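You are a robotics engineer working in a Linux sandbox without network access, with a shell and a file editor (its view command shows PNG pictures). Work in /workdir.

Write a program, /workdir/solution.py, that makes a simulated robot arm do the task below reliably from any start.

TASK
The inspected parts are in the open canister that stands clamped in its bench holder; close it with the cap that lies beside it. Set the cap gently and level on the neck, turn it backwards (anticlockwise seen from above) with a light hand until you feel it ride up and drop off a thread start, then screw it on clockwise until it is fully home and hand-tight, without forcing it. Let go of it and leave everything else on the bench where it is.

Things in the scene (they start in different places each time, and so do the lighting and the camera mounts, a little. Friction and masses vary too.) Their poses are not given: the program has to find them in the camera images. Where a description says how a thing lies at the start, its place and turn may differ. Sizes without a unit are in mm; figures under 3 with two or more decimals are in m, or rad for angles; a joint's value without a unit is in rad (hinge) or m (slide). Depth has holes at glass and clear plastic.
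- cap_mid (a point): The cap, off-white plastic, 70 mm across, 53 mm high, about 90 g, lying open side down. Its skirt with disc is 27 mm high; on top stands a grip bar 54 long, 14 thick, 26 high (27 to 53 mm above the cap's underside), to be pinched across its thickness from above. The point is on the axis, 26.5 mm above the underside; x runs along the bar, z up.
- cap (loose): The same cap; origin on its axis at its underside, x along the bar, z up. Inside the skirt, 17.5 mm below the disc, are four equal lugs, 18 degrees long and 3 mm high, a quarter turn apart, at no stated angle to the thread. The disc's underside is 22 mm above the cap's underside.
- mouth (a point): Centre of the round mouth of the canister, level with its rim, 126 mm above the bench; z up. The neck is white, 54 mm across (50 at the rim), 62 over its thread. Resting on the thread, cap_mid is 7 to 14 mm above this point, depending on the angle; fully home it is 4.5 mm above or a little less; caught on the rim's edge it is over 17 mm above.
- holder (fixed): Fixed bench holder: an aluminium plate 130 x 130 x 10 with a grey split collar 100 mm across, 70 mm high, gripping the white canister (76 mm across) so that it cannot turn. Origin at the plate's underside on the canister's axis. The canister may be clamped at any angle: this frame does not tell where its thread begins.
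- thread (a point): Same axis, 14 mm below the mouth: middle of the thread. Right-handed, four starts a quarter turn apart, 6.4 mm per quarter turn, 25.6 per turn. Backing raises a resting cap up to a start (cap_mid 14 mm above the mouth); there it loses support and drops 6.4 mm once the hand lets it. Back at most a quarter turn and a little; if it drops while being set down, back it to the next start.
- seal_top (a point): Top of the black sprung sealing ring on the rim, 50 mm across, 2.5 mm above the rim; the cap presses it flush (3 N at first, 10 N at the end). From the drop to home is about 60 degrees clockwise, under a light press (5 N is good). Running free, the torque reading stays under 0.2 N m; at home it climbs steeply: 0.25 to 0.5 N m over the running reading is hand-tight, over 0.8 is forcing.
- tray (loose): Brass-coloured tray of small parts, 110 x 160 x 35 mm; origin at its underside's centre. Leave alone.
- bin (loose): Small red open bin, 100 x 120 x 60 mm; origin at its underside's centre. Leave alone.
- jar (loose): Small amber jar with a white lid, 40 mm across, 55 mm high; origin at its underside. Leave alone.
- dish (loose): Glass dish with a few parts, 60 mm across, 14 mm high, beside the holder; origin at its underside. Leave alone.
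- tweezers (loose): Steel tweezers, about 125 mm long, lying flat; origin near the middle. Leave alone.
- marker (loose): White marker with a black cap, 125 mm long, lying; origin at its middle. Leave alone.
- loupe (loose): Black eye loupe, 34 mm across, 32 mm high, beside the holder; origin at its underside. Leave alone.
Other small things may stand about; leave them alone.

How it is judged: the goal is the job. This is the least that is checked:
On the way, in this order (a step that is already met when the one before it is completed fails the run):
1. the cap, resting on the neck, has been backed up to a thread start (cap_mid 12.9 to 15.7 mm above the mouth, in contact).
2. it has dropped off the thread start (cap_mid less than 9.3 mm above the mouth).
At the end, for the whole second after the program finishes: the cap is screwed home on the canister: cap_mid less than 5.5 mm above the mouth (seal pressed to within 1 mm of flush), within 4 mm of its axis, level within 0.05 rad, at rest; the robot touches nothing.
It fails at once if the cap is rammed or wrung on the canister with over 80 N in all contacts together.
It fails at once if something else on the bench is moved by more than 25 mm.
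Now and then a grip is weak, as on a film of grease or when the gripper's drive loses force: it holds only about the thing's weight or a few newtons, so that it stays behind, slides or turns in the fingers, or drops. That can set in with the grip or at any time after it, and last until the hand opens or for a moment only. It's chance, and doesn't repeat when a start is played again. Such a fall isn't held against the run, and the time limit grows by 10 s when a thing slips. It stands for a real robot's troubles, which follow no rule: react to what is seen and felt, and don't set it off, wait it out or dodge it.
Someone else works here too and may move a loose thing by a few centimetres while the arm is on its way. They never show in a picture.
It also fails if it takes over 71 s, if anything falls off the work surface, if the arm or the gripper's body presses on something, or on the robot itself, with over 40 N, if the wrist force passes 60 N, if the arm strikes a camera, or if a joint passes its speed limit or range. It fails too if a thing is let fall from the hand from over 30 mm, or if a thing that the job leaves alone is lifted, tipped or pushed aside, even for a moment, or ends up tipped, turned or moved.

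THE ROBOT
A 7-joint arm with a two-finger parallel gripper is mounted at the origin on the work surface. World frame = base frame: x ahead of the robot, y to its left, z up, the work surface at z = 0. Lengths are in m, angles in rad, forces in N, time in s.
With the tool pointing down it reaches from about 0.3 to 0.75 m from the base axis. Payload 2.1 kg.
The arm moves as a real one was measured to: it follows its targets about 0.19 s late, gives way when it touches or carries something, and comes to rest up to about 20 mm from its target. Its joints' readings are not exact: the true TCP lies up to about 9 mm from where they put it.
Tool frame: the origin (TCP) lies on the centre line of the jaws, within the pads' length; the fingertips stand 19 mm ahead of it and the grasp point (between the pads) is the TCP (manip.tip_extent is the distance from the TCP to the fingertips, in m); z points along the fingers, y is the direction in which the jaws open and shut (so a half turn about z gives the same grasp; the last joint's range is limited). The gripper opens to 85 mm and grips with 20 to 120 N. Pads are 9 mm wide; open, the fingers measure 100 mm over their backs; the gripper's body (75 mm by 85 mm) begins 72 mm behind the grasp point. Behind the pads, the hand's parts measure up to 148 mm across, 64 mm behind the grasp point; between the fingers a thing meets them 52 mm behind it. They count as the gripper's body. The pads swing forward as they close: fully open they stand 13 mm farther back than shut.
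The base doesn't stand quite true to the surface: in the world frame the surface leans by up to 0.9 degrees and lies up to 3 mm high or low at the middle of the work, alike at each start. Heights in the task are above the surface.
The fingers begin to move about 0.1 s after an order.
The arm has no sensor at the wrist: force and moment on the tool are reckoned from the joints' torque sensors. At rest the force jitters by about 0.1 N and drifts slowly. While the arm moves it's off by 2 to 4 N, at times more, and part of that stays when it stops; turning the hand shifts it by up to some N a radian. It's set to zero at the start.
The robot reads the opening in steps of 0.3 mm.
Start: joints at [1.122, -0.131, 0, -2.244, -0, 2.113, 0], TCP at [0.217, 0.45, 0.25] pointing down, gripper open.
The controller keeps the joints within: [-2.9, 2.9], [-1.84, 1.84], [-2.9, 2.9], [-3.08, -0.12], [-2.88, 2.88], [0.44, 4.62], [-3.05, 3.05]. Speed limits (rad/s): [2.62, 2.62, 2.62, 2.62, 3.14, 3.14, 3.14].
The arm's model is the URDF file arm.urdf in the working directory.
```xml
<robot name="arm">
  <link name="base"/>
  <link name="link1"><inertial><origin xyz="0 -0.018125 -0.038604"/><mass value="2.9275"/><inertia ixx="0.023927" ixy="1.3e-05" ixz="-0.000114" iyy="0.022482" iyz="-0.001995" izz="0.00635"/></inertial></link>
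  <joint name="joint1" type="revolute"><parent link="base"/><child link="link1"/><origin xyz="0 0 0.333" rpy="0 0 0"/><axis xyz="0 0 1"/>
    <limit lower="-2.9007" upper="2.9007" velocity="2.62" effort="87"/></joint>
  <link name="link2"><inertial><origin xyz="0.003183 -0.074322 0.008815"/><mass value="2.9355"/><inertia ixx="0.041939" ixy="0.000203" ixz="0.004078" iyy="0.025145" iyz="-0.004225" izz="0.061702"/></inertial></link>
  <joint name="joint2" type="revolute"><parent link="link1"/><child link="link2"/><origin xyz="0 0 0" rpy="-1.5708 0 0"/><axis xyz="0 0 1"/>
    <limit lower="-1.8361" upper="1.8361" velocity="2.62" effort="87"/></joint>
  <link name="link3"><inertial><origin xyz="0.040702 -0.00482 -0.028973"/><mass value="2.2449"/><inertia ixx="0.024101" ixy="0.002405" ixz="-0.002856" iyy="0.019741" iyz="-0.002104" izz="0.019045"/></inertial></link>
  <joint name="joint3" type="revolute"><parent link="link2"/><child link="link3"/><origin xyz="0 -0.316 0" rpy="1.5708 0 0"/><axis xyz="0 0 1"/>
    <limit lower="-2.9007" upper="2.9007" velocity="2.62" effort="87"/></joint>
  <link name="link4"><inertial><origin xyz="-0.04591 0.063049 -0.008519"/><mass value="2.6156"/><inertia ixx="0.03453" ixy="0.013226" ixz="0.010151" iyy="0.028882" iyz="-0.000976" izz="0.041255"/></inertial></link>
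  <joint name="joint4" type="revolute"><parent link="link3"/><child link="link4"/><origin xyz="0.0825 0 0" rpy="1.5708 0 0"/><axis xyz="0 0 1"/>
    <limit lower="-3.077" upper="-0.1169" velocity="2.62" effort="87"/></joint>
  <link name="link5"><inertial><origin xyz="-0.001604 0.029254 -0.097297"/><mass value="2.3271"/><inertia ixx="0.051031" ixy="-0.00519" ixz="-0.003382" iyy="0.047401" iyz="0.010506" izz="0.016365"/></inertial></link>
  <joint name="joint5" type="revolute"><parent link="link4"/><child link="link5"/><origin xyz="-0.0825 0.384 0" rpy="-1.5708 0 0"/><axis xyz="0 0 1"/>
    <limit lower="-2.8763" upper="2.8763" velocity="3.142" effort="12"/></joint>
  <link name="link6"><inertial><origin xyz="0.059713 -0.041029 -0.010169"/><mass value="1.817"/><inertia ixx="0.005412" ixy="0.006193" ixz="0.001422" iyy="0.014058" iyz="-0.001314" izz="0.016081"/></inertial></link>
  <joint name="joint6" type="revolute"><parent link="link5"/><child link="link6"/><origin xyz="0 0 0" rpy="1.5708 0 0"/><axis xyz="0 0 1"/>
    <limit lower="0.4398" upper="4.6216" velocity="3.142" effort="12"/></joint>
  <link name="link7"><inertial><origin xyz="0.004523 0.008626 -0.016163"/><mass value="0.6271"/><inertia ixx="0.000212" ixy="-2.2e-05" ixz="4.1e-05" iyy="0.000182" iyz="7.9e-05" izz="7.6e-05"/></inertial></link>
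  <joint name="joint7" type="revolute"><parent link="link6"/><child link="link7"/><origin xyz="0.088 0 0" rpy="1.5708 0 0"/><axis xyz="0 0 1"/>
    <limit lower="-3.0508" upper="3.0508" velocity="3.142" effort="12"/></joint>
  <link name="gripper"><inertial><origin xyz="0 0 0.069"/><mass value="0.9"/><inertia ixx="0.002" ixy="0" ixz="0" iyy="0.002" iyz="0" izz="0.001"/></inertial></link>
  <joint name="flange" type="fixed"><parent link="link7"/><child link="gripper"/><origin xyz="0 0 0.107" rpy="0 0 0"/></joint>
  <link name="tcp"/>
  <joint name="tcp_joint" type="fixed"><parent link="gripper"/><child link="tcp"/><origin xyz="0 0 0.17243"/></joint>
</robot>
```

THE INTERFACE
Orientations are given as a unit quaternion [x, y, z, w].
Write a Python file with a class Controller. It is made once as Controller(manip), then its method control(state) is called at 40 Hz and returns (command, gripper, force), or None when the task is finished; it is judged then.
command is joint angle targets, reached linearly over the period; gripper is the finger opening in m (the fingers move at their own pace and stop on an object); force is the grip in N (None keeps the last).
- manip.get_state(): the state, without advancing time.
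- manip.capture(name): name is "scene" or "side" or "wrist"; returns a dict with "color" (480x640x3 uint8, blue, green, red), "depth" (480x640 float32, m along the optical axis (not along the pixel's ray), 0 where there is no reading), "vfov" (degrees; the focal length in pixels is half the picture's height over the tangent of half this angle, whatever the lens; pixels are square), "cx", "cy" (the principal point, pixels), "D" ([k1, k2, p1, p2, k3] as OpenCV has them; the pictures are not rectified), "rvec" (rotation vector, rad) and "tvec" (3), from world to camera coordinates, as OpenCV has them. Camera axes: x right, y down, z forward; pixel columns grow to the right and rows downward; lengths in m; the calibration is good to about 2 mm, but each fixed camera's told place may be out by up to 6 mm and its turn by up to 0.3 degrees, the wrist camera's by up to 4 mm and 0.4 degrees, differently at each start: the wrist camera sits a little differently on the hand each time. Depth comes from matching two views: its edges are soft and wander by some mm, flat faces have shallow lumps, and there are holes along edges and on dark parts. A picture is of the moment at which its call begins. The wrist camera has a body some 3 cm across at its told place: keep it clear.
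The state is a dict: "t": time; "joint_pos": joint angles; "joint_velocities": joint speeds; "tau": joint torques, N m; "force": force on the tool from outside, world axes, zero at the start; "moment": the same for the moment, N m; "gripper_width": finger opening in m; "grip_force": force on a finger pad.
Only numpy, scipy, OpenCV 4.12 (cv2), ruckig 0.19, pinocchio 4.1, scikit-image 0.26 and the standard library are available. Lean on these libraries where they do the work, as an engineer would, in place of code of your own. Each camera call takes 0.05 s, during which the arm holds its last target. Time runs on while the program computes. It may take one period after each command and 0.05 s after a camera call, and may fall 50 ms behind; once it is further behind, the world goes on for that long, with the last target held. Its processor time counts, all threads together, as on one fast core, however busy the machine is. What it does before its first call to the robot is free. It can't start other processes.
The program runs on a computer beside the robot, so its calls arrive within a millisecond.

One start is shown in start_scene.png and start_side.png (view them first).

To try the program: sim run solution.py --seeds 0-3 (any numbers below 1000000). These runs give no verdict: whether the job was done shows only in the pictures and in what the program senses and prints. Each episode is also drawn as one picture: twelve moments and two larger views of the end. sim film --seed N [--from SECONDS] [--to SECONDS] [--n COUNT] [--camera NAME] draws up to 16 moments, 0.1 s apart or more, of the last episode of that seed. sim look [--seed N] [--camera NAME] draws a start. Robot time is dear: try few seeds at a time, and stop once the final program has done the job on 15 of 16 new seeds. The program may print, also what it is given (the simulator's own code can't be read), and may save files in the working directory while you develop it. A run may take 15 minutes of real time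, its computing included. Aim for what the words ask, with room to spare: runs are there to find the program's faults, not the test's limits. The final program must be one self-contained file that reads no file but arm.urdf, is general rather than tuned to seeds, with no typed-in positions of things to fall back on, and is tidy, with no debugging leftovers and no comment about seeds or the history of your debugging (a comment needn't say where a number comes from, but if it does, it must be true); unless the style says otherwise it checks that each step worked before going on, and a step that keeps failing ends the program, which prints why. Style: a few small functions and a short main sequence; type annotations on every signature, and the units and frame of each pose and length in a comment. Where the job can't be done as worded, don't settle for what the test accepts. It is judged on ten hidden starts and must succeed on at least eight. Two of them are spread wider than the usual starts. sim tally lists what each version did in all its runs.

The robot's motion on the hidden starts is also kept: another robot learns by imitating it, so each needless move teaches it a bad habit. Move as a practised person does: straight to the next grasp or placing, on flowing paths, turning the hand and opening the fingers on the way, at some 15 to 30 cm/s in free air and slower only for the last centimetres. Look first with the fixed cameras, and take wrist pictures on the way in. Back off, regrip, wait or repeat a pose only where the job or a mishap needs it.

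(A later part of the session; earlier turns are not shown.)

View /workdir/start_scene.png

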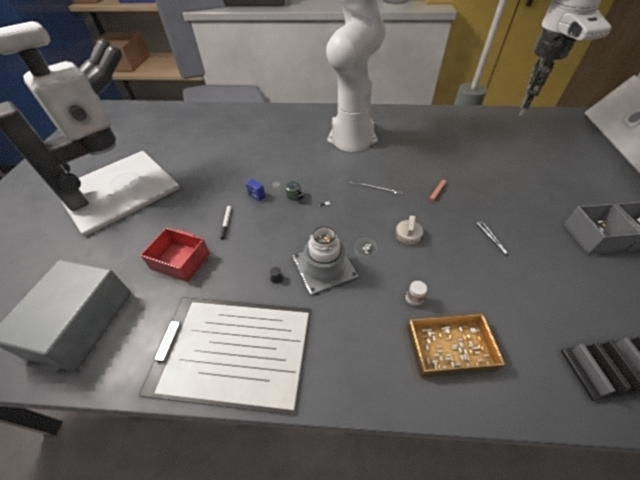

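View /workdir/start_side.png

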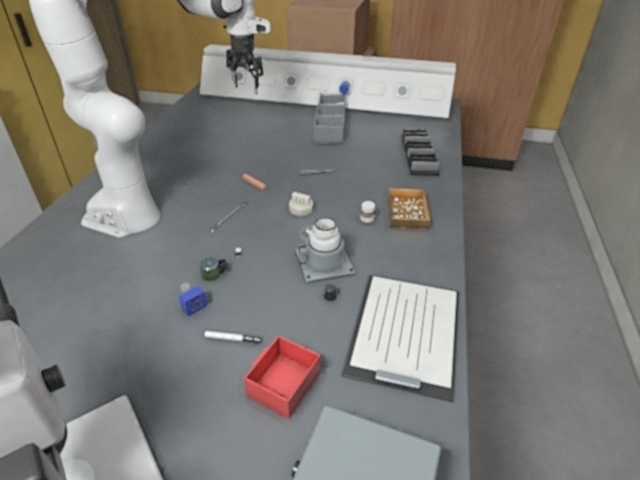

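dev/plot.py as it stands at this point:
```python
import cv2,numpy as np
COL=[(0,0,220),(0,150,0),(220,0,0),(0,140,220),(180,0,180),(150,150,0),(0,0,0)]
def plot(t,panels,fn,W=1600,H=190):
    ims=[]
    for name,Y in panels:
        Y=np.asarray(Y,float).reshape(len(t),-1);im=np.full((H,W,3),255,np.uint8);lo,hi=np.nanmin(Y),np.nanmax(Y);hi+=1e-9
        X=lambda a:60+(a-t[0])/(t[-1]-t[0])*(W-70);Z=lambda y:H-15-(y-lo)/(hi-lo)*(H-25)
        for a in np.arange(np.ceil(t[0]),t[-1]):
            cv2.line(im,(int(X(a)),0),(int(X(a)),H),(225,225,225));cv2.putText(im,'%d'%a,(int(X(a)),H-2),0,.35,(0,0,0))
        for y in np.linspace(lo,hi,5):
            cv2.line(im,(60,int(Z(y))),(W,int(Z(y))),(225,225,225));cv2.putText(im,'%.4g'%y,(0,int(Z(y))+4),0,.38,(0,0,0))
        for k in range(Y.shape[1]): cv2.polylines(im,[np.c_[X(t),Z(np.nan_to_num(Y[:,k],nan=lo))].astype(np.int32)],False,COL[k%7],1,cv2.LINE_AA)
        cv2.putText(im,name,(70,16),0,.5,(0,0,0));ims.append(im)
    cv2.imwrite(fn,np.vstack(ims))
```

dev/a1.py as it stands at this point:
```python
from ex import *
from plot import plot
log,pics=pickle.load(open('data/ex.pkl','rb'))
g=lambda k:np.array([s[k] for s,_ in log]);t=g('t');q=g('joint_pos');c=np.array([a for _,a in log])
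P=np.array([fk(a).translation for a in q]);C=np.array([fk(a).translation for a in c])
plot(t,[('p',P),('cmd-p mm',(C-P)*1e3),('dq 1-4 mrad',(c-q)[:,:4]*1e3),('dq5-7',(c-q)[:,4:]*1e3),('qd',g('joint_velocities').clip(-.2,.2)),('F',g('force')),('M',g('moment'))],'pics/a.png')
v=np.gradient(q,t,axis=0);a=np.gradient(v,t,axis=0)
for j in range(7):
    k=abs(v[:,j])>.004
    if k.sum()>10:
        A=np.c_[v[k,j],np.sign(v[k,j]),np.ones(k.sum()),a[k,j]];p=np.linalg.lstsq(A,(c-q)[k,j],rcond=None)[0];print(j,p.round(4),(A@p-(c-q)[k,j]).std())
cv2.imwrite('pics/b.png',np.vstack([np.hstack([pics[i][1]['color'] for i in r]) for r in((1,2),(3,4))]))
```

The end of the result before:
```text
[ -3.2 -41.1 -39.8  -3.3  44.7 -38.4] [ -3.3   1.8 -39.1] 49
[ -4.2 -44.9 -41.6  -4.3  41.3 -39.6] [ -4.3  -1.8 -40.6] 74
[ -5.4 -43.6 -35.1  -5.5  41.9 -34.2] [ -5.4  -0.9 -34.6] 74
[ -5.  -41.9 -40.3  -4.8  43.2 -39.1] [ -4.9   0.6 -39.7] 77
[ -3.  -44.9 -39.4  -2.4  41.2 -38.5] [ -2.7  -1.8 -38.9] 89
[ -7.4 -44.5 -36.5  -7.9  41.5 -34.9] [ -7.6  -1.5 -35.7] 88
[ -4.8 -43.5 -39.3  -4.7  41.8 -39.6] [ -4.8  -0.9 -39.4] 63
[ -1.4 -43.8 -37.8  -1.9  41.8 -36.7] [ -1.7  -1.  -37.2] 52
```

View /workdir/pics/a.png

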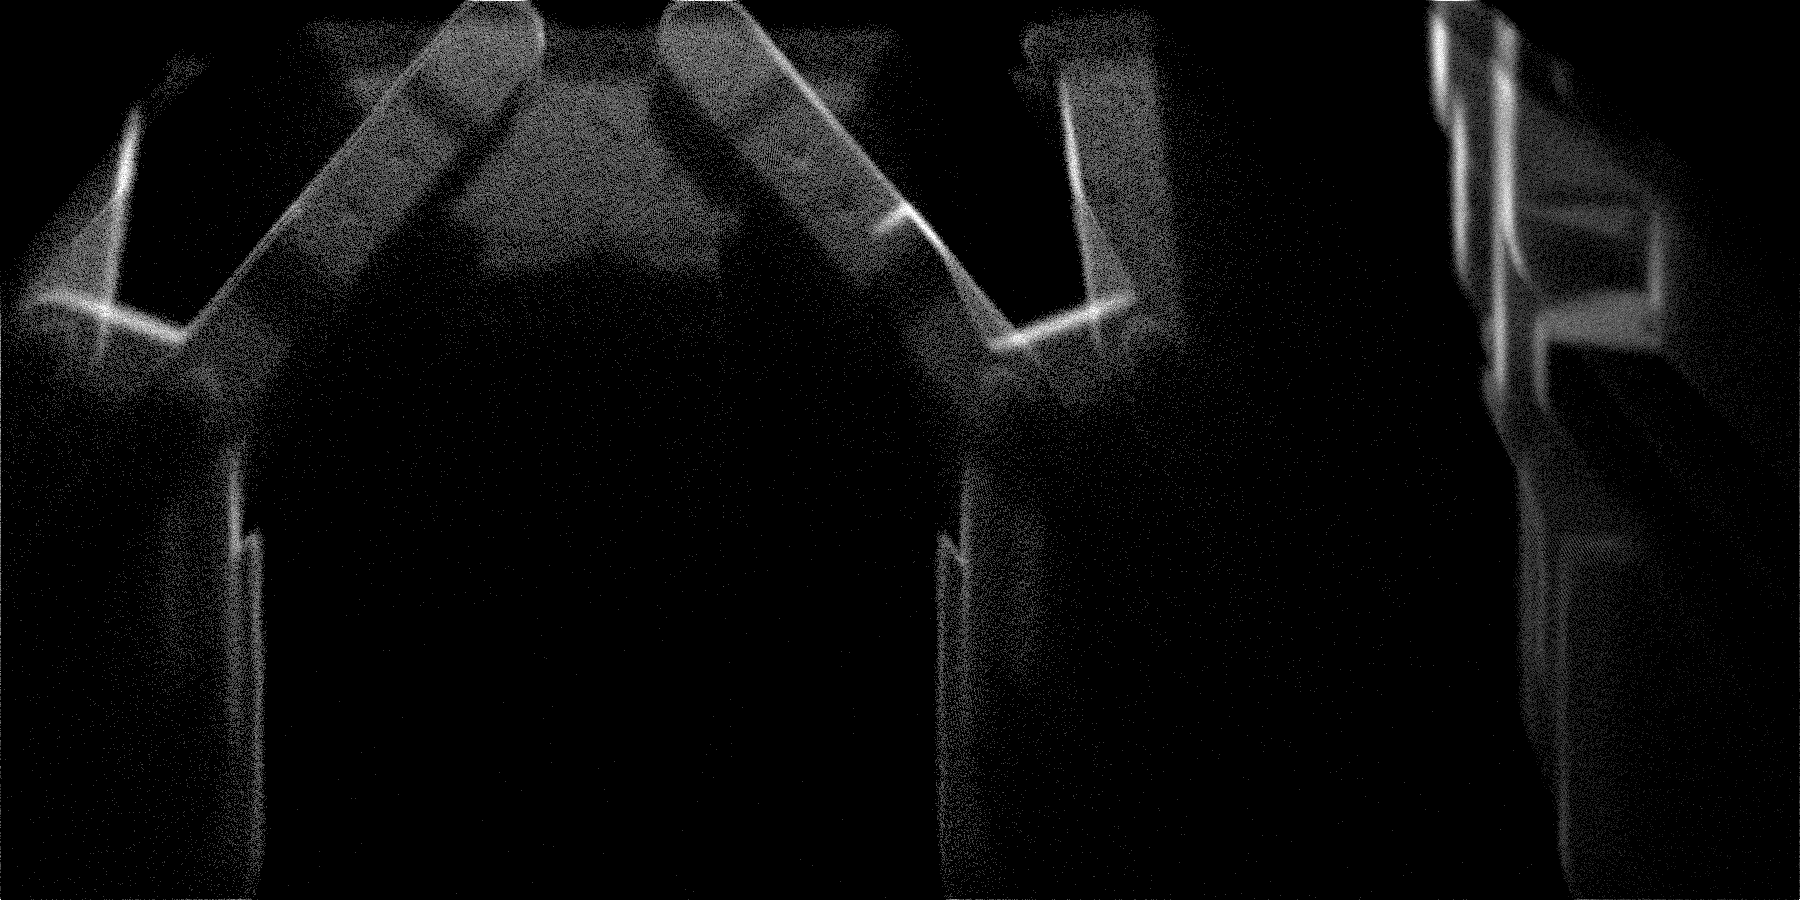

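```bash
cd /workdir; cat > solution.py <<'E'
"""Close the clamped canister: fetch the cap, back it to a thread start, screw it home.

Units are m, rad, s, N and N m throughout. A Pose is [x, y, z, lean about x, lean about y, yaw]
of a frame whose z points up, in the world frame unless a comment says otherwise.
  hand frame:  origin at the TCP, x along the tool's x, z towards the wrist
  cap frame:   origin at cap_mid, x along the bar
  mouth frame: origin at the centre of the canister's rim
"""
from collections import deque
from collections.abc import Callable, Generator, Iterator
from typing import Any

import cv2
import numpy as np
import pinocchio as pin
import ruckig
from scipy.optimize import least_squares

Array = np.ndarray
Pose = np.ndarray
Steps = Iterator[None]  # a piece of the job; it yields once per control period

cv2.setNumThreads(1)

# The things (m, rad).
CAP_MID = 0.0265  # cap_mid above the cap's underside
BAR = 0.014  # thickness of the grip bar
MOUTH_HEIGHT = 0.126  # above the bench
LEAD = 0.0256 / (2 * np.pi)  # rise of the thread, m per rad
# Heights of cap_mid in the mouth frame (m).
CLEAR, CAUGHT, DROPPED, SEAL, HOME = 0.045, 0.016, 0.010, 0.007, 0.0045

# The way of working.
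GRASP = 0.0215  # m, height of the TCP in the cap frame: fingertips 2 mm over the disc
OPENING = 0.042  # m between the pads on the way to the bar
GRIP = 90.0  # N
PRESS = 4.5  # N down the canister's axis while turning
TIGHT = 0.30  # N m over the running torque
FAST, SLOW, GENTLE = 0.28, 0.10, 0.025  # m/s
ATTEMPTS = 5

# The arm's servo: a spring and damper in each joint and at the flange, behind a delay.
DELAY = 0.1  # s
JOINT_SPRING = np.diag([40.0, 30, 50, 25, 35, 25, 10])  # N m/rad
JOINT_DAMPER = np.diag([4.0, 6, 5, 5, 3, 2, 1])  # N m s/rad
FLANGE_SPRING = np.diag([400.0, 400, 400, 15, 15, 15])  # N/m, N m/rad
FLANGE_DAMPER = np.diag([37.0, 37, 37, 2, 2, 2])  # N s/m, N m s/rad
FRICTION = np.array([0.76, 1.13, 0.75, 0.96, 0.75, 0.85, 0.46])  # N m
SAG = 2.1  # N of the hand's weight that the servo does not carry

MODEL = pin.buildModelFromUrdf("arm.urdf")
DATA = MODEL.createData()
TCP, FLANGE = MODEL.getFrameId("tcp"), MODEL.getFrameId("gripper")
USED_JOINTS = [0, 1, 3, 4, 5, 6]  # joint 3 stays put, which keeps the elbow up
HAND_IN_TOOL = pin.SE3(np.diag([1.0, -1.0, -1.0]), np.zeros(3))


class Mishap(Exception):
    """A step did not work; the message says why."""


# ---------------------------------------------------------------- geometry

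def to_frame(pose: Pose) -> pin.SE3:
    lean = pin.exp3(np.array([pose[3], pose[4], 0.0]))
    return pin.SE3(lean @ pin.rpy.rpyToMatrix(0.0, 0.0, pose[5]), pose[:3].copy())


def to_pose(frame: pin.SE3, near_yaw: float = 0.0) -> Pose:
    lean = pin.Quaternion.FromTwoVectors(np.array([0.0, 0.0, 1.0]), frame.rotation[:, 2]).matrix()
    turn = lean.T @ frame.rotation
    yaw = nearest(np.arctan2(turn[1, 0], turn[0, 0]), near_yaw, 2 * np.pi)
    return np.r_[frame.translation, pin.log3(lean)[:2], yaw]


def nearest(angle: float, near: float, period: float) -> float:
    return near + (angle - near + period / 2) % period - period / 2


def above(pose: Pose, height: float) -> Pose:
    """The pose shifted by `height` (m) along its own z."""
    return np.r_[pose[:3] + height * to_frame(pose).rotation[:, 2], pose[3:]]


def relative(pose: Pose, base: Pose) -> Pose:
    """`pose` in the frame of `base`."""
    return to_pose(to_frame(base).actInv(to_frame(pose)))


def local(points: Array, base: Pose) -> Array:
    """World points (n x 3, m) in the frame of `base`."""
    return (points - base[:3]) @ to_frame(base).rotation


def hand_frame(joints: Array) -> pin.SE3:
    pin.framesForwardKinematics(MODEL, DATA, joints)
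    return DATA.oMf[TCP] * HAND_IN_TOOL


def jacobian(joints: Array, frame: int) -> Array:
    return pin.computeFrameJacobian(MODEL, DATA, joints, frame, pin.LOCAL_WORLD_ALIGNED).copy()


def joint_motion(joints: Array, twist: Array) -> Array:
    """The joint motion that gives the TCP a twist (world axes)."""
    motion = np.zeros(7)
    motion[USED_JOINTS] = np.linalg.solve(jacobian(joints, TCP)[:, USED_JOINTS], twist)
    return motion


def solve_joints(hand: Pose, joints: Array) -> Array:
    goal = to_frame(hand)
    for _ in range(3):
        now = hand_frame(joints)
        error = np.r_[goal.translation - now.translation, pin.log3(goal.rotation @ now.rotation.T)]
        joints = joints + joint_motion(joints, error)
    return joints


# ---------------------------------------------------------------- motion

def plan_stroke(shift: Array, speed: float) -> ruckig.Trajectory:
    """A straight rest-to-rest change of pose by `shift`, at up to `speed` (m/s)."""
    request, stroke = ruckig.InputParameter(6), ruckig.Trajectory(6)
    share = np.abs(shift[:3]) / max(np.linalg.norm(shift[:3]), 1e-9)
    request.target_position = shift.tolist()
    request.max_velocity = [*(speed * np.maximum(share, 0.1)), 0.5, 0.5, 1.6]
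    request.max_acceleration = [0.9, 0.9, 0.9, 2.0, 2.0, 5.0]
    request.max_jerk = [6.0, 6.0, 6.0, 15.0, 15.0, 30.0]
    request.synchronization = ruckig.Synchronization.Phase
    ruckig.Ruckig(6).calculate(request, stroke)
    return stroke


class Arm:
    """Leads the hand along a sum of overlapping strokes, or leans it on something and turns it."""

    def __init__(self, state: dict) -> None:
        self.state = state
        self.joints = state["joint_pos"].copy()  # rad, where the path is now
        self.goal = to_pose(hand_frame(self.joints))  # hand pose at the end of all strokes
        self.hand = self.goal.copy()  # hand pose by the joints' readings
        self.strokes: list[tuple[float, Array, ruckig.Trajectory]] = []  # start, shift, profile
        self.trail = deque([(state["t"], self.joints)], maxlen=12)
        self.trim = np.zeros(7)  # N m, integral of the joints' errors
        self.opening = state["gripper_width"]  # m, as ordered
        self.leaning = False  # if so, the height is left to a steady press
        self.spin = 0.0  # rad/s, anticlockwise from above
        self.force_zero = 0.0  # N, upward force reading in free air

    def sense(self, state: dict) -> None:
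        self.state = state
        self.hand = to_pose(hand_frame(state["joint_pos"]), self.hand[5])

    def support(self) -> float:
        """Upward force on the hand, N."""
        return self.state["force"][2] - self.force_zero

    def move(self, goal: Pose, speed: float) -> None:
        shift = goal - self.goal
        self.strokes.append((self.state["t"], shift, plan_stroke(shift, speed)))
        self.goal = goal.copy()

    def time_left(self) -> float:
        ends = [start + stroke.duration for start, _, stroke in self.strokes]
        return max([self.state["t"], *ends]) - self.state["t"]

    def stop(self, leaning: bool = False) -> None:
        """Rest where the hand is."""
        self.strokes, self.goal, self.spin, self.leaning = [], self.hand.copy(), 0.0, leaning
        self.joints = self.state["joint_pos"].copy()
        self.trail = deque([(self.state["t"], self.joints)], maxlen=12)

    def path(self, time: float) -> Array:
        """Hand pose, its rate and its acceleration at `time`."""
        motion = np.array([self.goal, np.zeros(6), np.zeros(6)])
        for start, shift, stroke in self.strokes:
            motion += stroke.at_time(min(time - start, stroke.duration))
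            motion[0] -= shift
        motion[1, 3:] += self.spin * to_frame(self.goal).rotation[:, 2]
        return motion

    def command(self) -> Array:
        """Joint targets, led ahead of the path by what the servo's springs need to follow it."""
        now, period = self.state["t"], min(self.state["t"] - self.trail[-1][0], 0.1)
        self.strokes = [s for s in self.strokes if s[0] + s[2].duration > now]
        self.goal[5] += self.spin * period
        if self.leaning:
            self.goal = above(self.goal, self.hand[2] - self.goal[2])
        pose, twist, twist_rate = self.path(now)
        joints = self.joints = solve_joints(pose, self.joints)
        self.trail.append((now, joints))
        times, past = zip(*self.trail)
        due = np.array([np.interp(now - DELAY, times, angles) for angles in np.transpose(past)])
        error, rate = due - self.state["joint_pos"], joint_motion(joints, twist)

        friction, lift = FRICTION * np.tanh((rate + 4.0 * error) / 0.012), SAG
        if self.leaning:
            friction = np.r_[np.zeros(6), FRICTION[6] * np.tanh(rate[6] / 0.012)]
            lift -= PRESS + np.clip(0.5 * (PRESS - self.support()), -2.5, 2.5)
        else:
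            self.trim = np.clip(self.trim + period * np.clip(250.0 * error, -1.0, 1.0), -0.5, 0.5)
        flange = jacobian(joints, FLANGE)
        spring = JOINT_SPRING + flange.T @ FLANGE_SPRING @ flange
        damper = JOINT_DAMPER + flange.T @ FLANGE_DAMPER @ flange
        inertial = pin.crba(MODEL, DATA, joints) @ joint_motion(joints, twist_rate)
        torque = inertial + damper @ rate + friction + self.trim + lift * flange[2]
        targets = joints + np.linalg.solve(spring, torque)
        return np.clip(targets, MODEL.lowerPositionLimit + 0.03, MODEL.upperPositionLimit - 0.03)


# ---------------------------------------------------------------- vision

def point_cloud(picture: dict, step: int) -> tuple[Array, Array]:
    """World points (m) of every `step`-th pixel, and whether each is of a neutral colour."""
    depth = picture["depth"][::step, ::step]
    focal = len(picture["depth"]) / 2 / np.tan(np.radians(picture["vfov"]) / 2)
    matrix = np.array([[focal, 0, picture["cx"]], [0, focal, picture["cy"]], [0, 0, 1]])
    rows, columns = np.nonzero(depth)
    pixels = step * np.c_[columns, rows].astype(np.float32)
    rays = cv2.undistortPoints(pixels[:, None], matrix, picture["D"])[:, 0]
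    seen = np.c_[rays, np.ones(len(rays))] * depth[rows, columns, None]
    hsv = cv2.cvtColor(picture["color"][::step, ::step], cv2.COLOR_BGR2HSV)
    return (seen - picture["tvec"]) @ cv2.Rodrigues(picture["rvec"])[0], hsv[rows, columns, 1] < 90


def thinned(points: Array, count: int) -> Array:
    return points[::max(1, len(points) // count)]


def find_bench(points: Array) -> Pose:
    """Frame of the bench top, with its origin under the robot's base (RANSAC, then refitted)."""
    low = thinned(points[np.abs(points[:, 2]) < 0.035], 1500)
    if len(low) < 100:
        raise Mishap("the bench is not in view")
    terms = np.c_[low[:, :2], np.ones(len(low))]
    picks = np.random.default_rng(0).integers(len(low), size=(120, 3))
    planes = (np.linalg.pinv(terms[picks]) @ low[picks, 2:])[:, :, 0]
    plane = planes[np.minimum(np.abs(planes @ terms.T - low[:, 2]), 0.002).sum(axis=1).argmin()]
    for _ in range(4):
        flat = np.abs(terms @ plane - low[:, 2]) < 0.002
        plane = np.linalg.lstsq(terms[flat], low[flat, 2], rcond=None)[0]
    return np.array([0.0, 0.0, plane[2], plane[1], -plane[0], 0.0])


CELL = 0.004  # m, side of a height map's cell
STENCIL_X, STENCIL_Y = np.mgrid[-20:21, -20:21] * CELL  # m from a thing's axis
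STENCIL_R = np.hypot(STENCIL_X, STENCIL_Y)


def height_map(points: Array, corner: Array, size: Array) -> Array:
    """Highest point (m, bench frame) in each cell of an area; nan where nothing was seen."""
    shape = np.rint(size / CELL).astype(int)
    rows, columns = np.rint((points[:, :2] - corner) / CELL).astype(int).T
    keep = (rows >= 0) & (rows < shape[0]) & (columns >= 0) & (columns < shape[1])
    heights = np.full(shape, -np.inf)
    np.maximum.at(heights, (rows[keep], columns[keep]), points[keep, 2])
    return np.where(np.isfinite(heights), heights, np.nan)


def coverage(cells: Array, stencil: Array) -> Array:
    """For each place, the share of the stencil around it that the chosen cells fill."""
    kernel = (stencil / stencil.sum()).astype(np.float32)
    return cv2.filter2D(cells.astype(np.float32), -1, kernel, borderType=cv2.BORDER_CONSTANT)


def match_canister(heights: Array) -> tuple[float, Array]:
    """Score and place (m from the map's corner) of the likeliest free-standing canister."""
    score = (coverage((heights > 0.09) & (heights < 0.14), STENCIL_R < 0.034)
             + coverage((heights > 0.05) & (heights < 0.1), np.abs(STENCIL_R - 0.044) < 0.006)
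             - 2 * coverage(heights > 0.04, np.abs(STENCIL_R - 0.071) < 0.009)
             - 4 * coverage(heights > 0.15, STENCIL_R < 0.08))
    return score.max(), CELL * np.array(np.unravel_index(score.argmax(), score.shape))


def match_cap(heights: Array) -> tuple[float, Array, float]:
    """Score, place (m from the map's corner) and yaw of the likeliest disc with a bar on it."""
    disc = (coverage((heights > 0.018) & (heights < 0.066), STENCIL_R < 0.034)
            - coverage(heights > 0.018, np.abs(STENCIL_R - 0.045) < 0.005))
    places = np.transpose(np.unravel_index(np.argsort(-disc, axis=None)[:200], disc.shape))
    tall = np.pad((heights > 0.041) & (heights < 0.07), len(STENCIL_R) // 2)
    patches = np.lib.stride_tricks.sliding_window_view(tall, STENCIL_R.shape)[tuple(places.T)]
    yaws = np.linspace(0, np.pi, 18, endpoint=False)[:, None, None]
    across = np.abs(STENCIL_Y * np.cos(yaws) - STENCIL_X * np.sin(yaws))
    bars, sides = (across < 0.007) & (STENCIL_R < 0.027), (across > 0.011) & (STENCIL_R < 0.035)
    kernels = bars / bars.sum((1, 2), keepdims=True) - sides / sides.sum((1, 2), keepdims=True)
    score = disc[tuple(places.T)][:, None] + np.tensordot(patches, kernels, ([1, 2], [1, 2]))
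    place, turn = np.unravel_index(score.argmax(), score.shape)
    return score.max(), CELL * places[place], yaws[turn].item()


def solid_distance(*excess: Array) -> Array:
    """Signed distance to a box or cylinder, given how far points lie beyond each of its bounds."""
    return np.linalg.norm(np.maximum(excess, 0), axis=0) + np.minimum(np.max(excess, axis=0), 0)


def cap_distance(points: Array) -> Array:
    """Signed distance (m) to the cap of points in the cap frame."""
    x, y, z = points.T
    skirt = solid_distance(np.hypot(x, y) - 0.035, np.abs(z + 0.013) - 0.0135)
    bar = solid_distance(np.abs(x) - 0.027, np.abs(y) - BAR / 2, np.abs(z) - CAP_MID)
    return np.minimum(skirt, bar)


def canister_distance(points: Array) -> Array:
    """Signed distance (m) to the collar, body and neck of points in the mouth frame."""
    radius, z = np.hypot(points[:, 0], points[:, 1]), points[:, 2]
    collar = solid_distance(radius - 0.05, z + 0.056)
    body = solid_distance(radius - 0.030, z + 0.035) - 0.008  # with a rounded shoulder
    neck = solid_distance(np.abs(radius - 0.025), z) - 0.002
    return np.min([collar, body, neck], axis=0)


def fit(distance: Callable[[Array], Array], points: Array, guess: Pose,
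        free: list[int]) -> Pose | None:
    """Adjust the `free` entries of a pose so the shape lies on the points; None if it does not."""
    if len(points) < 120:
        return None
    points, pose = thinned(points, 500), guess.copy()

    def misfit(change: Array) -> Array:
        pose[free] = guess[free] + change
        return distance(local(points, pose))

    change, scale = np.zeros(len(free)), np.array([1, 1, 1, 30, 30, 30])[free] * 0.003
    for tolerance in (0.003, 0.0007):
        change = least_squares(misfit, change, loss="cauchy", f_scale=tolerance, x_scale=scale,
                               ftol=1e-3, gtol=None, max_nfev=12).x
    return pose if np.mean(np.abs(misfit(change)) < 0.0015) > 0.65 else None


def fit_cap(points: Array, guess: Pose) -> Pose | None:
    """Cap pose near `guess`; it leans as the guess does unless it is plainly otherwise."""
    x, y, z = local(points, guess).T
    points = points[(np.hypot(x, y) < 0.041) & (z > -0.021) & (z < 0.036)]
    cap = fit(cap_distance, points, guess, [0, 1, 2, 3, 4, 5])
    if cap is not None and np.linalg.norm(cap[3:5] - guess[3:5]) < 0.03:
        cap[3:5] = guess[3:5]
    return cap


def fit_mouth(points: Array, guess: Pose) -> Pose | None:
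    """Mouth pose near `guess`, from the smooth parts below the thread."""
    mouth: Pose | None = guess
    for reach in (0.064, 0.053):  # m from the axis
        if mouth is not None:
            x, y, z = local(points, mouth).T
            near = (np.hypot(x, y) < reach) & (z > -0.1) & (z < -0.03)
            mouth = fit(canister_distance, points[near], mouth, [0, 1, 2])
    return mouth


def densest(values: Array) -> float:
    """Where lengths (m) cluster most: the place of a flat face."""
    values = np.sort(values)
    counts = np.searchsorted(values, values + 0.0006) - np.searchsorted(values, values - 0.0006)
    return values[np.abs(values - values[counts.argmax()]) < 0.0009].mean()


def mount_error(points: Array) -> Array:
    """How far (m) the wrist camera misplaces the wide-open pads; all in the hand frame."""
    corners = []
    for side in (-1, 1):
        x, y, z = (points[points[:, 1] * side > 0.03] * [1, side, 1]).T
        pad = (z > 0.002) & (z < 0.03) & (np.abs(x) < 0.02) & (y < 0.06)
        face = densest(y[pad & (y < np.percentile(y[pad], 3) + 0.002)])
        edge = densest(x[pad & (z < 0.012)])
        ledge = ((np.abs(x - edge - 0.005) < 0.003) & (np.abs(y - face - 0.0016) < 0.001)
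                 & (np.abs(z - 0.038) < 0.008))
        corners.append([edge, face * side, np.median(z[ledge]) if ledge.any() else 0.038])
    return np.mean(corners, axis=0) - [-0.0045, 0.0, 0.038]  # the pads' upper corner by the camera


class Eyes:
    """The three cameras. Wrist pictures give poses in the world as the joints' readings have it."""

    def __init__(self, manip: Any, arm: Arm) -> None:
        self.manip, self.arm = manip, arm
        self.offset = mount_error(local(point_cloud(manip.capture("wrist"), 1)[0], arm.hand))

    def survey(self, camera: str) -> tuple[Pose | None, Pose | None]:
        """Rough poses of the cap and the mouth from a fixed camera; None for what is not seen."""
        corner, size = np.array([0.15, -0.55]), np.array([0.65, 1.15])  # m, the bench within reach
        points, neutral = point_cloud(self.manip.capture(camera), 1)
        points = points[neutral & (np.abs(points[:, :2] - corner - size / 2) < size / 2).all(axis=1)]
        points = local(points, find_bench(points))
        heights = height_map(points[points[:, 2] < 0.2], corner, size)
        cap_score, cap, yaw = match_cap(heights)
        mouth_score, mouth = match_canister(heights)
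        return (np.r_[corner + cap, CAP_MID, 0, 0, yaw] if cap_score > 1.0 else None,
                np.r_[corner + mouth, MOUTH_HEIGHT, 0, 0, 0] if mouth_score > 0.8 else None)

    def glance(self) -> tuple[Array, Pose]:
        """World points (m) from the wrist camera, without the hand, and the bench's frame."""
        self.arm.sense(self.manip.get_state())
        points = point_cloud(self.manip.capture("wrist"), 2)[0]
        points -= to_frame(self.arm.hand).rotation @ self.offset
        x, y, z = local(points, self.arm.hand).T
        beyond_pad = np.abs(y) - self.arm.state["gripper_width"] / 2
        fingers = (z > -0.019) & (x > -0.01) & (beyond_pad > 0.0) & (beyond_pad < 0.025)
        points = points[(z < 0.015) & ~fingers]
        return points, find_bench(points)


def spot_cap(points: Array, bench: Pose, last: Pose) -> Pose | None:
    """Pose of the cap where it was last seen or, failing that, on the bench within 0.12 m of it."""
    points = points[np.hypot(*(points[:, :2] - last[:2]).T) < 0.17]
    if last[2] > MOUTH_HEIGHT / 2:
        return fit_cap(points, last)
    corner = last[:2] - 0.15
    score, place, yaw = match_cap(height_map(local(points, bench), corner, np.array([0.3, 0.3])))
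    centre = to_frame(bench).act(np.r_[corner + place, CAP_MID])
    guess = np.r_[centre, bench[3:5], nearest(yaw, last[5], np.pi)]
    return fit_cap(points, guess) if score > 1.0 else None


# ---------------------------------------------------------------- the job

class Controller:
    def __init__(self, manip: Any) -> None:
        self.arm = Arm(manip.get_state())
        self.eyes = Eyes(manip, self.arm)
        self.cap = np.zeros(6)  # pose of the cap where it last lay
        self.mouth = np.zeros(6)  # pose of the mouth
        self.held = np.zeros(6)  # pose of the gripped cap in the hand frame
        self.steps = self.job()

    def control(self, state: dict) -> tuple[Array, float, float] | None:
        self.arm.sense(state)
        try:
            next(self.steps)
        except StopIteration:
            return None
        except Mishap as mishap:
            print(f"Giving up: {mishap}.")
            return None
        return self.arm.command(), self.arm.opening, GRIP

    def job(self) -> Steps:
        self.cap, self.mouth = self.eyes.survey("scene")
        yield
        yield from self.reach_cap()
        yield from self.grip()
        yield from self.carry()
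        yield from self.set_down()
        yield from self.back_to_start()
        yield from self.screw_home()
        yield from self.let_go()

    def cap_in_hand(self) -> Pose:
        return to_pose(to_frame(self.arm.hand) * to_frame(self.held), self.arm.hand[5])

    def height(self) -> float:
        """Height (m) of the gripped cap in the mouth frame."""
        return relative(self.cap_in_hand(), self.mouth)[2]

    def over_mouth(self, height: float, yaw: float) -> Pose:
        """Hand pose that holds the cap level on the canister's axis, `height` (m) over the mouth."""
        cap = above(np.r_[self.mouth[:5], yaw + self.held[5]], height)
        return to_pose(to_frame(cap) * to_frame(self.held).inverse(), yaw)

    def wait(self, seconds: float) -> Steps:
        end = self.arm.state["t"] + seconds
        while self.arm.state["t"] < end:
            yield

    def travel(self, early: float) -> Steps:
        """Go on until `early` seconds before the planned strokes end."""
        yield from self.wait(self.arm.time_left() - early)

    def reach_cap(self) -> Steps:
        arm = self.arm
        self.cap[5] = nearest(self.cap[5], np.arctan2(self.cap[1], self.cap[0]), np.pi)
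        arm.opening = OPENING
        arm.move(above(self.cap, GRASP + 0.06), FAST)
        for early in (0.7, 0.3):
            yield from self.travel(early)
            cap = spot_cap(*self.eyes.glance(), self.cap)
            if cap is not None:
                self.cap = cap
                arm.move(above(cap, GRASP + 0.06), FAST)
            yield
        arm.move(above(self.cap, GRASP), SLOW)
        yield from self.travel(0.45)
        cap = spot_cap(*self.eyes.glance(), self.cap)
        if cap is None:
            raise Mishap("the cap is not under the hand")
        self.cap = cap
        arm.move(above(cap, GRASP), SLOW)
        yield from self.travel(0.0)

    def grip(self) -> Steps:
        arm = self.arm
        arm.opening = 0.0
        end = arm.state["t"] + 1.2
        while arm.state["t"] < end and arm.state["grip_force"] < GRIP / 2:
            yield
        self.held = np.array([0, 0, -GRASP, 0, 0, 0])

    def look(self) -> bool:
        points, bench = self.eyes.glance()
        cap = fit_cap(points, self.cap_in_hand())
        if cap is None:
            raise Mishap("the cap is not in the fingers")
        self.held = relative(cap, self.arm.hand)
        mouth = fit_mouth(points, np.r_[self.mouth[:3], bench[3:]])
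        if mouth is not None:
            self.mouth = mouth
        return mouth is not None

    def carry(self) -> Steps:
        arm = self.arm
        bearing = np.arctan2(self.mouth[1], self.mouth[0])
        yaw = np.clip(arm.goal[5], bearing - 1.2, bearing + 0.8)
        arm.move(above(arm.goal, self.over_mouth(CLEAR, yaw)[2] - arm.goal[2]), FAST)
        yield from self.travel(0.5)
        arm.move(self.over_mouth(CLEAR, yaw), FAST)
        for early in (0.55, 0.1):
            yield from self.travel(early)
            self.look()
            arm.move(self.over_mouth(CLEAR, yaw), FAST)
            yield

    def set_down(self) -> Steps:
        arm = self.arm
        arm.move(self.over_mouth(HOME, arm.goal[5]), GENTLE)
        yield from self.wait(0.35)
        self.look()
        arm.move(self.over_mouth(HOME, arm.goal[5]), GENTLE)
        free = deque([arm.state["force"][2]], maxlen=10)
        while self.height() > 0.028:
            free.append(arm.state["force"][2])
            yield
        arm.force_zero = np.mean(free)
        while arm.support() < 3.0 and arm.time_left() > 0:
            yield
        arm.stop(leaning=True)
        yield from self.wait(0.2)

    def back_to_start(self) -> Steps:
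        arm = self.arm
        start, top = arm.hand[5], self.height()
        while self.height() > min(top - 0.003, DROPPED):
            if arm.hand[5] - start > 2.0:
                raise Mishap("no drop")
            top = max(top, self.height())
            arm.spin += np.clip((0.7 if top < 0.012 else 0.35) - arm.spin, -0.08, 0.08)
            yield

    def screw_home(self) -> Steps:
        arm = self.arm
        start, running = arm.hand[5], deque([0.0], maxlen=15)
        while True:
            turned, torque = start - arm.hand[5], arm.state["moment"][2]
            if turned < 0.85:
                running.append(torque)
            if turned > 0.3 and torque - np.median(running) > TIGHT or turned > 1.6:
                break
            arm.spin += np.clip((-0.7 if turned < 0.8 else -0.1) - arm.spin, -0.08, 0.08)
            yield
        arm.stop(leaning=True)

    def let_go(self) -> Steps:
        arm = self.arm
        arm.stop()
        arm.opening = OPENING
        while arm.state["gripper_width"] < BAR + 0.006:
            yield
        cap = self.cap_in_hand()
        arm.move(above(arm.goal, 0.06), FAST)
        yield from self.travel(-0.1)
        points, bench = self.eyes.glance()
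        self.mouth = fit_mouth(points, np.r_[self.mouth[:3], bench[3:]])
        print(relative(fit_cap(points, cap), self.mouth))
E
cat > dev/wrap.py <<'E'

import pickle as _pk, time as _tm, os as _os, traceback as _tb, builtins as _bi
_C=Controller; _T=[0.]
def print(*a): _bi.print('[%.2f]'%_T[0],*a)
class _M:
    def __init__(s,m): s.m=m; s.pics=[]
    def get_state(s): return s.m.get_state()
    def capture(s,n):
        st=s.m.get_state();p=s.m.capture(n);s.pics.append((n,st,p));return p
class Controller(_C):
    def __init__(s,m):
        s._m=_M(m);s._log=[];super().__init__(s._m)
    def control(s,st):
        _T[0]=st['t'];t0=_tm.process_time()
        try: r=super().control(st)
        except Exception: _bi.print(_tb.format_exc());r=None
        g=s.steps;names=[]
        while g is not None and getattr(g,'gi_frame',None): names.append(g.gi_code.co_name);g=g.gi_yieldfrom
        if r is not None and '_hook' in globals(): r=_hook(s,st,r,names)
        s._log.append(dict(st,cmd=None if r is None else r[0],ph=names,hand=s.arm.hand.copy(),ref=s.arm.path(s.arm.state['t'])[0],tref=s.arm.state['t'],qref=s.arm.joints.copy(),trim=s.arm.trim.copy(),held=s.held.copy(),mouth=np.array(s.mouth),cap=np.array(s.cap),zero=s.arm.force_zero,cpu=_tm.process_time()-t0))
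        if r is None:
            k='%.5f'%[p for n,_,p in s._m.pics if n!='wrist'][0]['tvec'][0]
            _pk.dump((s._log,s._m.pics,s.eyes.offset),open('data/r_%s.pkl'%k,'wb'));_bi.print('KEY',k)
        return r
E
cat > dev/go.sh <<'E'
#!/bin/bash
cd /workdir; cat solution.py dev/wrap.py $2 > dev/logged.py
sim run dev/logged.py --seeds $1 | tee data/out.txt
awk '/^seed [0-9]+:/{s=$2; sub(":","",s)} /KEY/{system("mv data/r_"$2".pkl data/run"s".pkl")}' data/out.txt
E
cat > dev/show.py <<'E'
import sys,pickle;sys.path.insert(0,'.')
from solution import *
from plot import plot
np.set_printoptions(suppress=True,precision=1,linewidth=170)
L,pics,off=pickle.load(open('data/run%s.pkl'%sys.argv[1],'rb'));L=L[:-1]
print('off',off*1e3)
for a,b in zip(L,L[1:]):
    if a['ph'][1:3]!=b['ph'][1:3] and b['ph'][-1] not in('wait',) or a['ph'][1:2]!=b['ph'][1:2]:print('%.2f'%b['t'],b['ph'][1:])
    for k in('cap','mouth','held'):
        if not np.array_equal(a[k],b[k]):print('   %.2f'%b['t'],k,b[k]*1e3,'cpu %.3f'%b['cpu'])
if len(sys.argv)>2:L=[l for l in L if float(sys.argv[2])<l['t']<float(sys.argv[3])]
g=lambda k:np.array([l[k] for l in L]);t=g('t');H=g('hand');R=np.array([np.interp(t-.1,g('tref'),r) for r in g('ref').T]).T
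rel=np.array([relative(to_pose(to_frame(l['hand'])*to_frame(l['held'])),l['mouth']) for l in L])
F=g('force');F[:,2]-=g('zero')
plot(t,[('speed',np.c_[np.linalg.norm(np.gradient(H[:,:3],t,axis=0),axis=1),H[:,2]]),('err mm',((H-R)[:,:3]*1e3).clip(-6,6)),('tilt rel mouth mrad',(rel[:,3:5]*1e3).clip(-50,50)),('cap rel mouth',(rel[:,:3]*1e3).clip(-5,25)),('yaw deg',np.degrees(H[:,5])),('F',F),('Mz',g('moment')[:,2]),('width',(g('gripper_width')*1e3).clip(10,20)),('grip',g('grip_force'))],'pics/a.png',H=170)
E
chmod +x dev/go.sh; bash dev/go.sh 0; python3 dev/show.py 0
```

View /workdir/pics/a.png

```text
seed 0: ran (16.6 s, 0.1 s of it while the program computed)
  peaks (forces smoothed over 0.04 s; joint_speed as a share of its limit): {'wrist_N': 7.24, 'joint_speed': 0.24}
  printed:
    [15.25] [-2.53715357e-04  4.15766533e-05  4.27499540e-03  2.13978459e-03
      8.46340497e-03  5.42610715e-01]
    KEY 0.13391
seed 0 drawn, picture: /workdir/pics/film_10_0.png
1 run
off [1.7 1.9 1. ]
0.23 ['reach_cap', 'travel', 'wait']
1.32 ['reach_cap']
   1.32 cap [ 472.5  173.8   31.5   -3.6  -22.1 1070.9] cpu 0.037
1.73 ['reach_cap']
   1.73 cap [ 471.6  173.2   30.3   -7.8  -22.7 1068. ] cpu 0.042
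   2.23 cap [ 470.9  173.4   29.6   -9.5  -22.6 1089.9] cpu 0.048
2.67 ['grip']
3.00 ['carry', 'travel', 'wait']
   3.00 held [  0.    0.  -21.5   0.    0.    0. ] cpu 0.000
4.38 ['carry']
   4.38 mouth [538.2 -94.4 133.2 -18.8 -21.2   0. ] cpu 0.042
   4.38 held [  0.8   0.3 -20.9   0.   -0.    1.5] cpu 0.042
4.83 ['carry']
   4.83 mouth [537.7 -94.7 131.5 -23.8 -19.3   0. ] cpu 0.041
   4.83 held [  0.5   0.2 -21.    0.   -0.   -8.1] cpu 0.041
4.90 ['set_down', 'wait']
5.25 ['set_down']
   5.25 mouth [537.6 -94.7 131.4 -23.9 -18.8   0. ] cpu 0.042
   5.25 held [  0.7   0.3 -21.1   0.   -0.   -0.1] cpu 0.042
6.65 ['back_to_start']
9.05 ['screw_home']
14.28 ['let_go']
```

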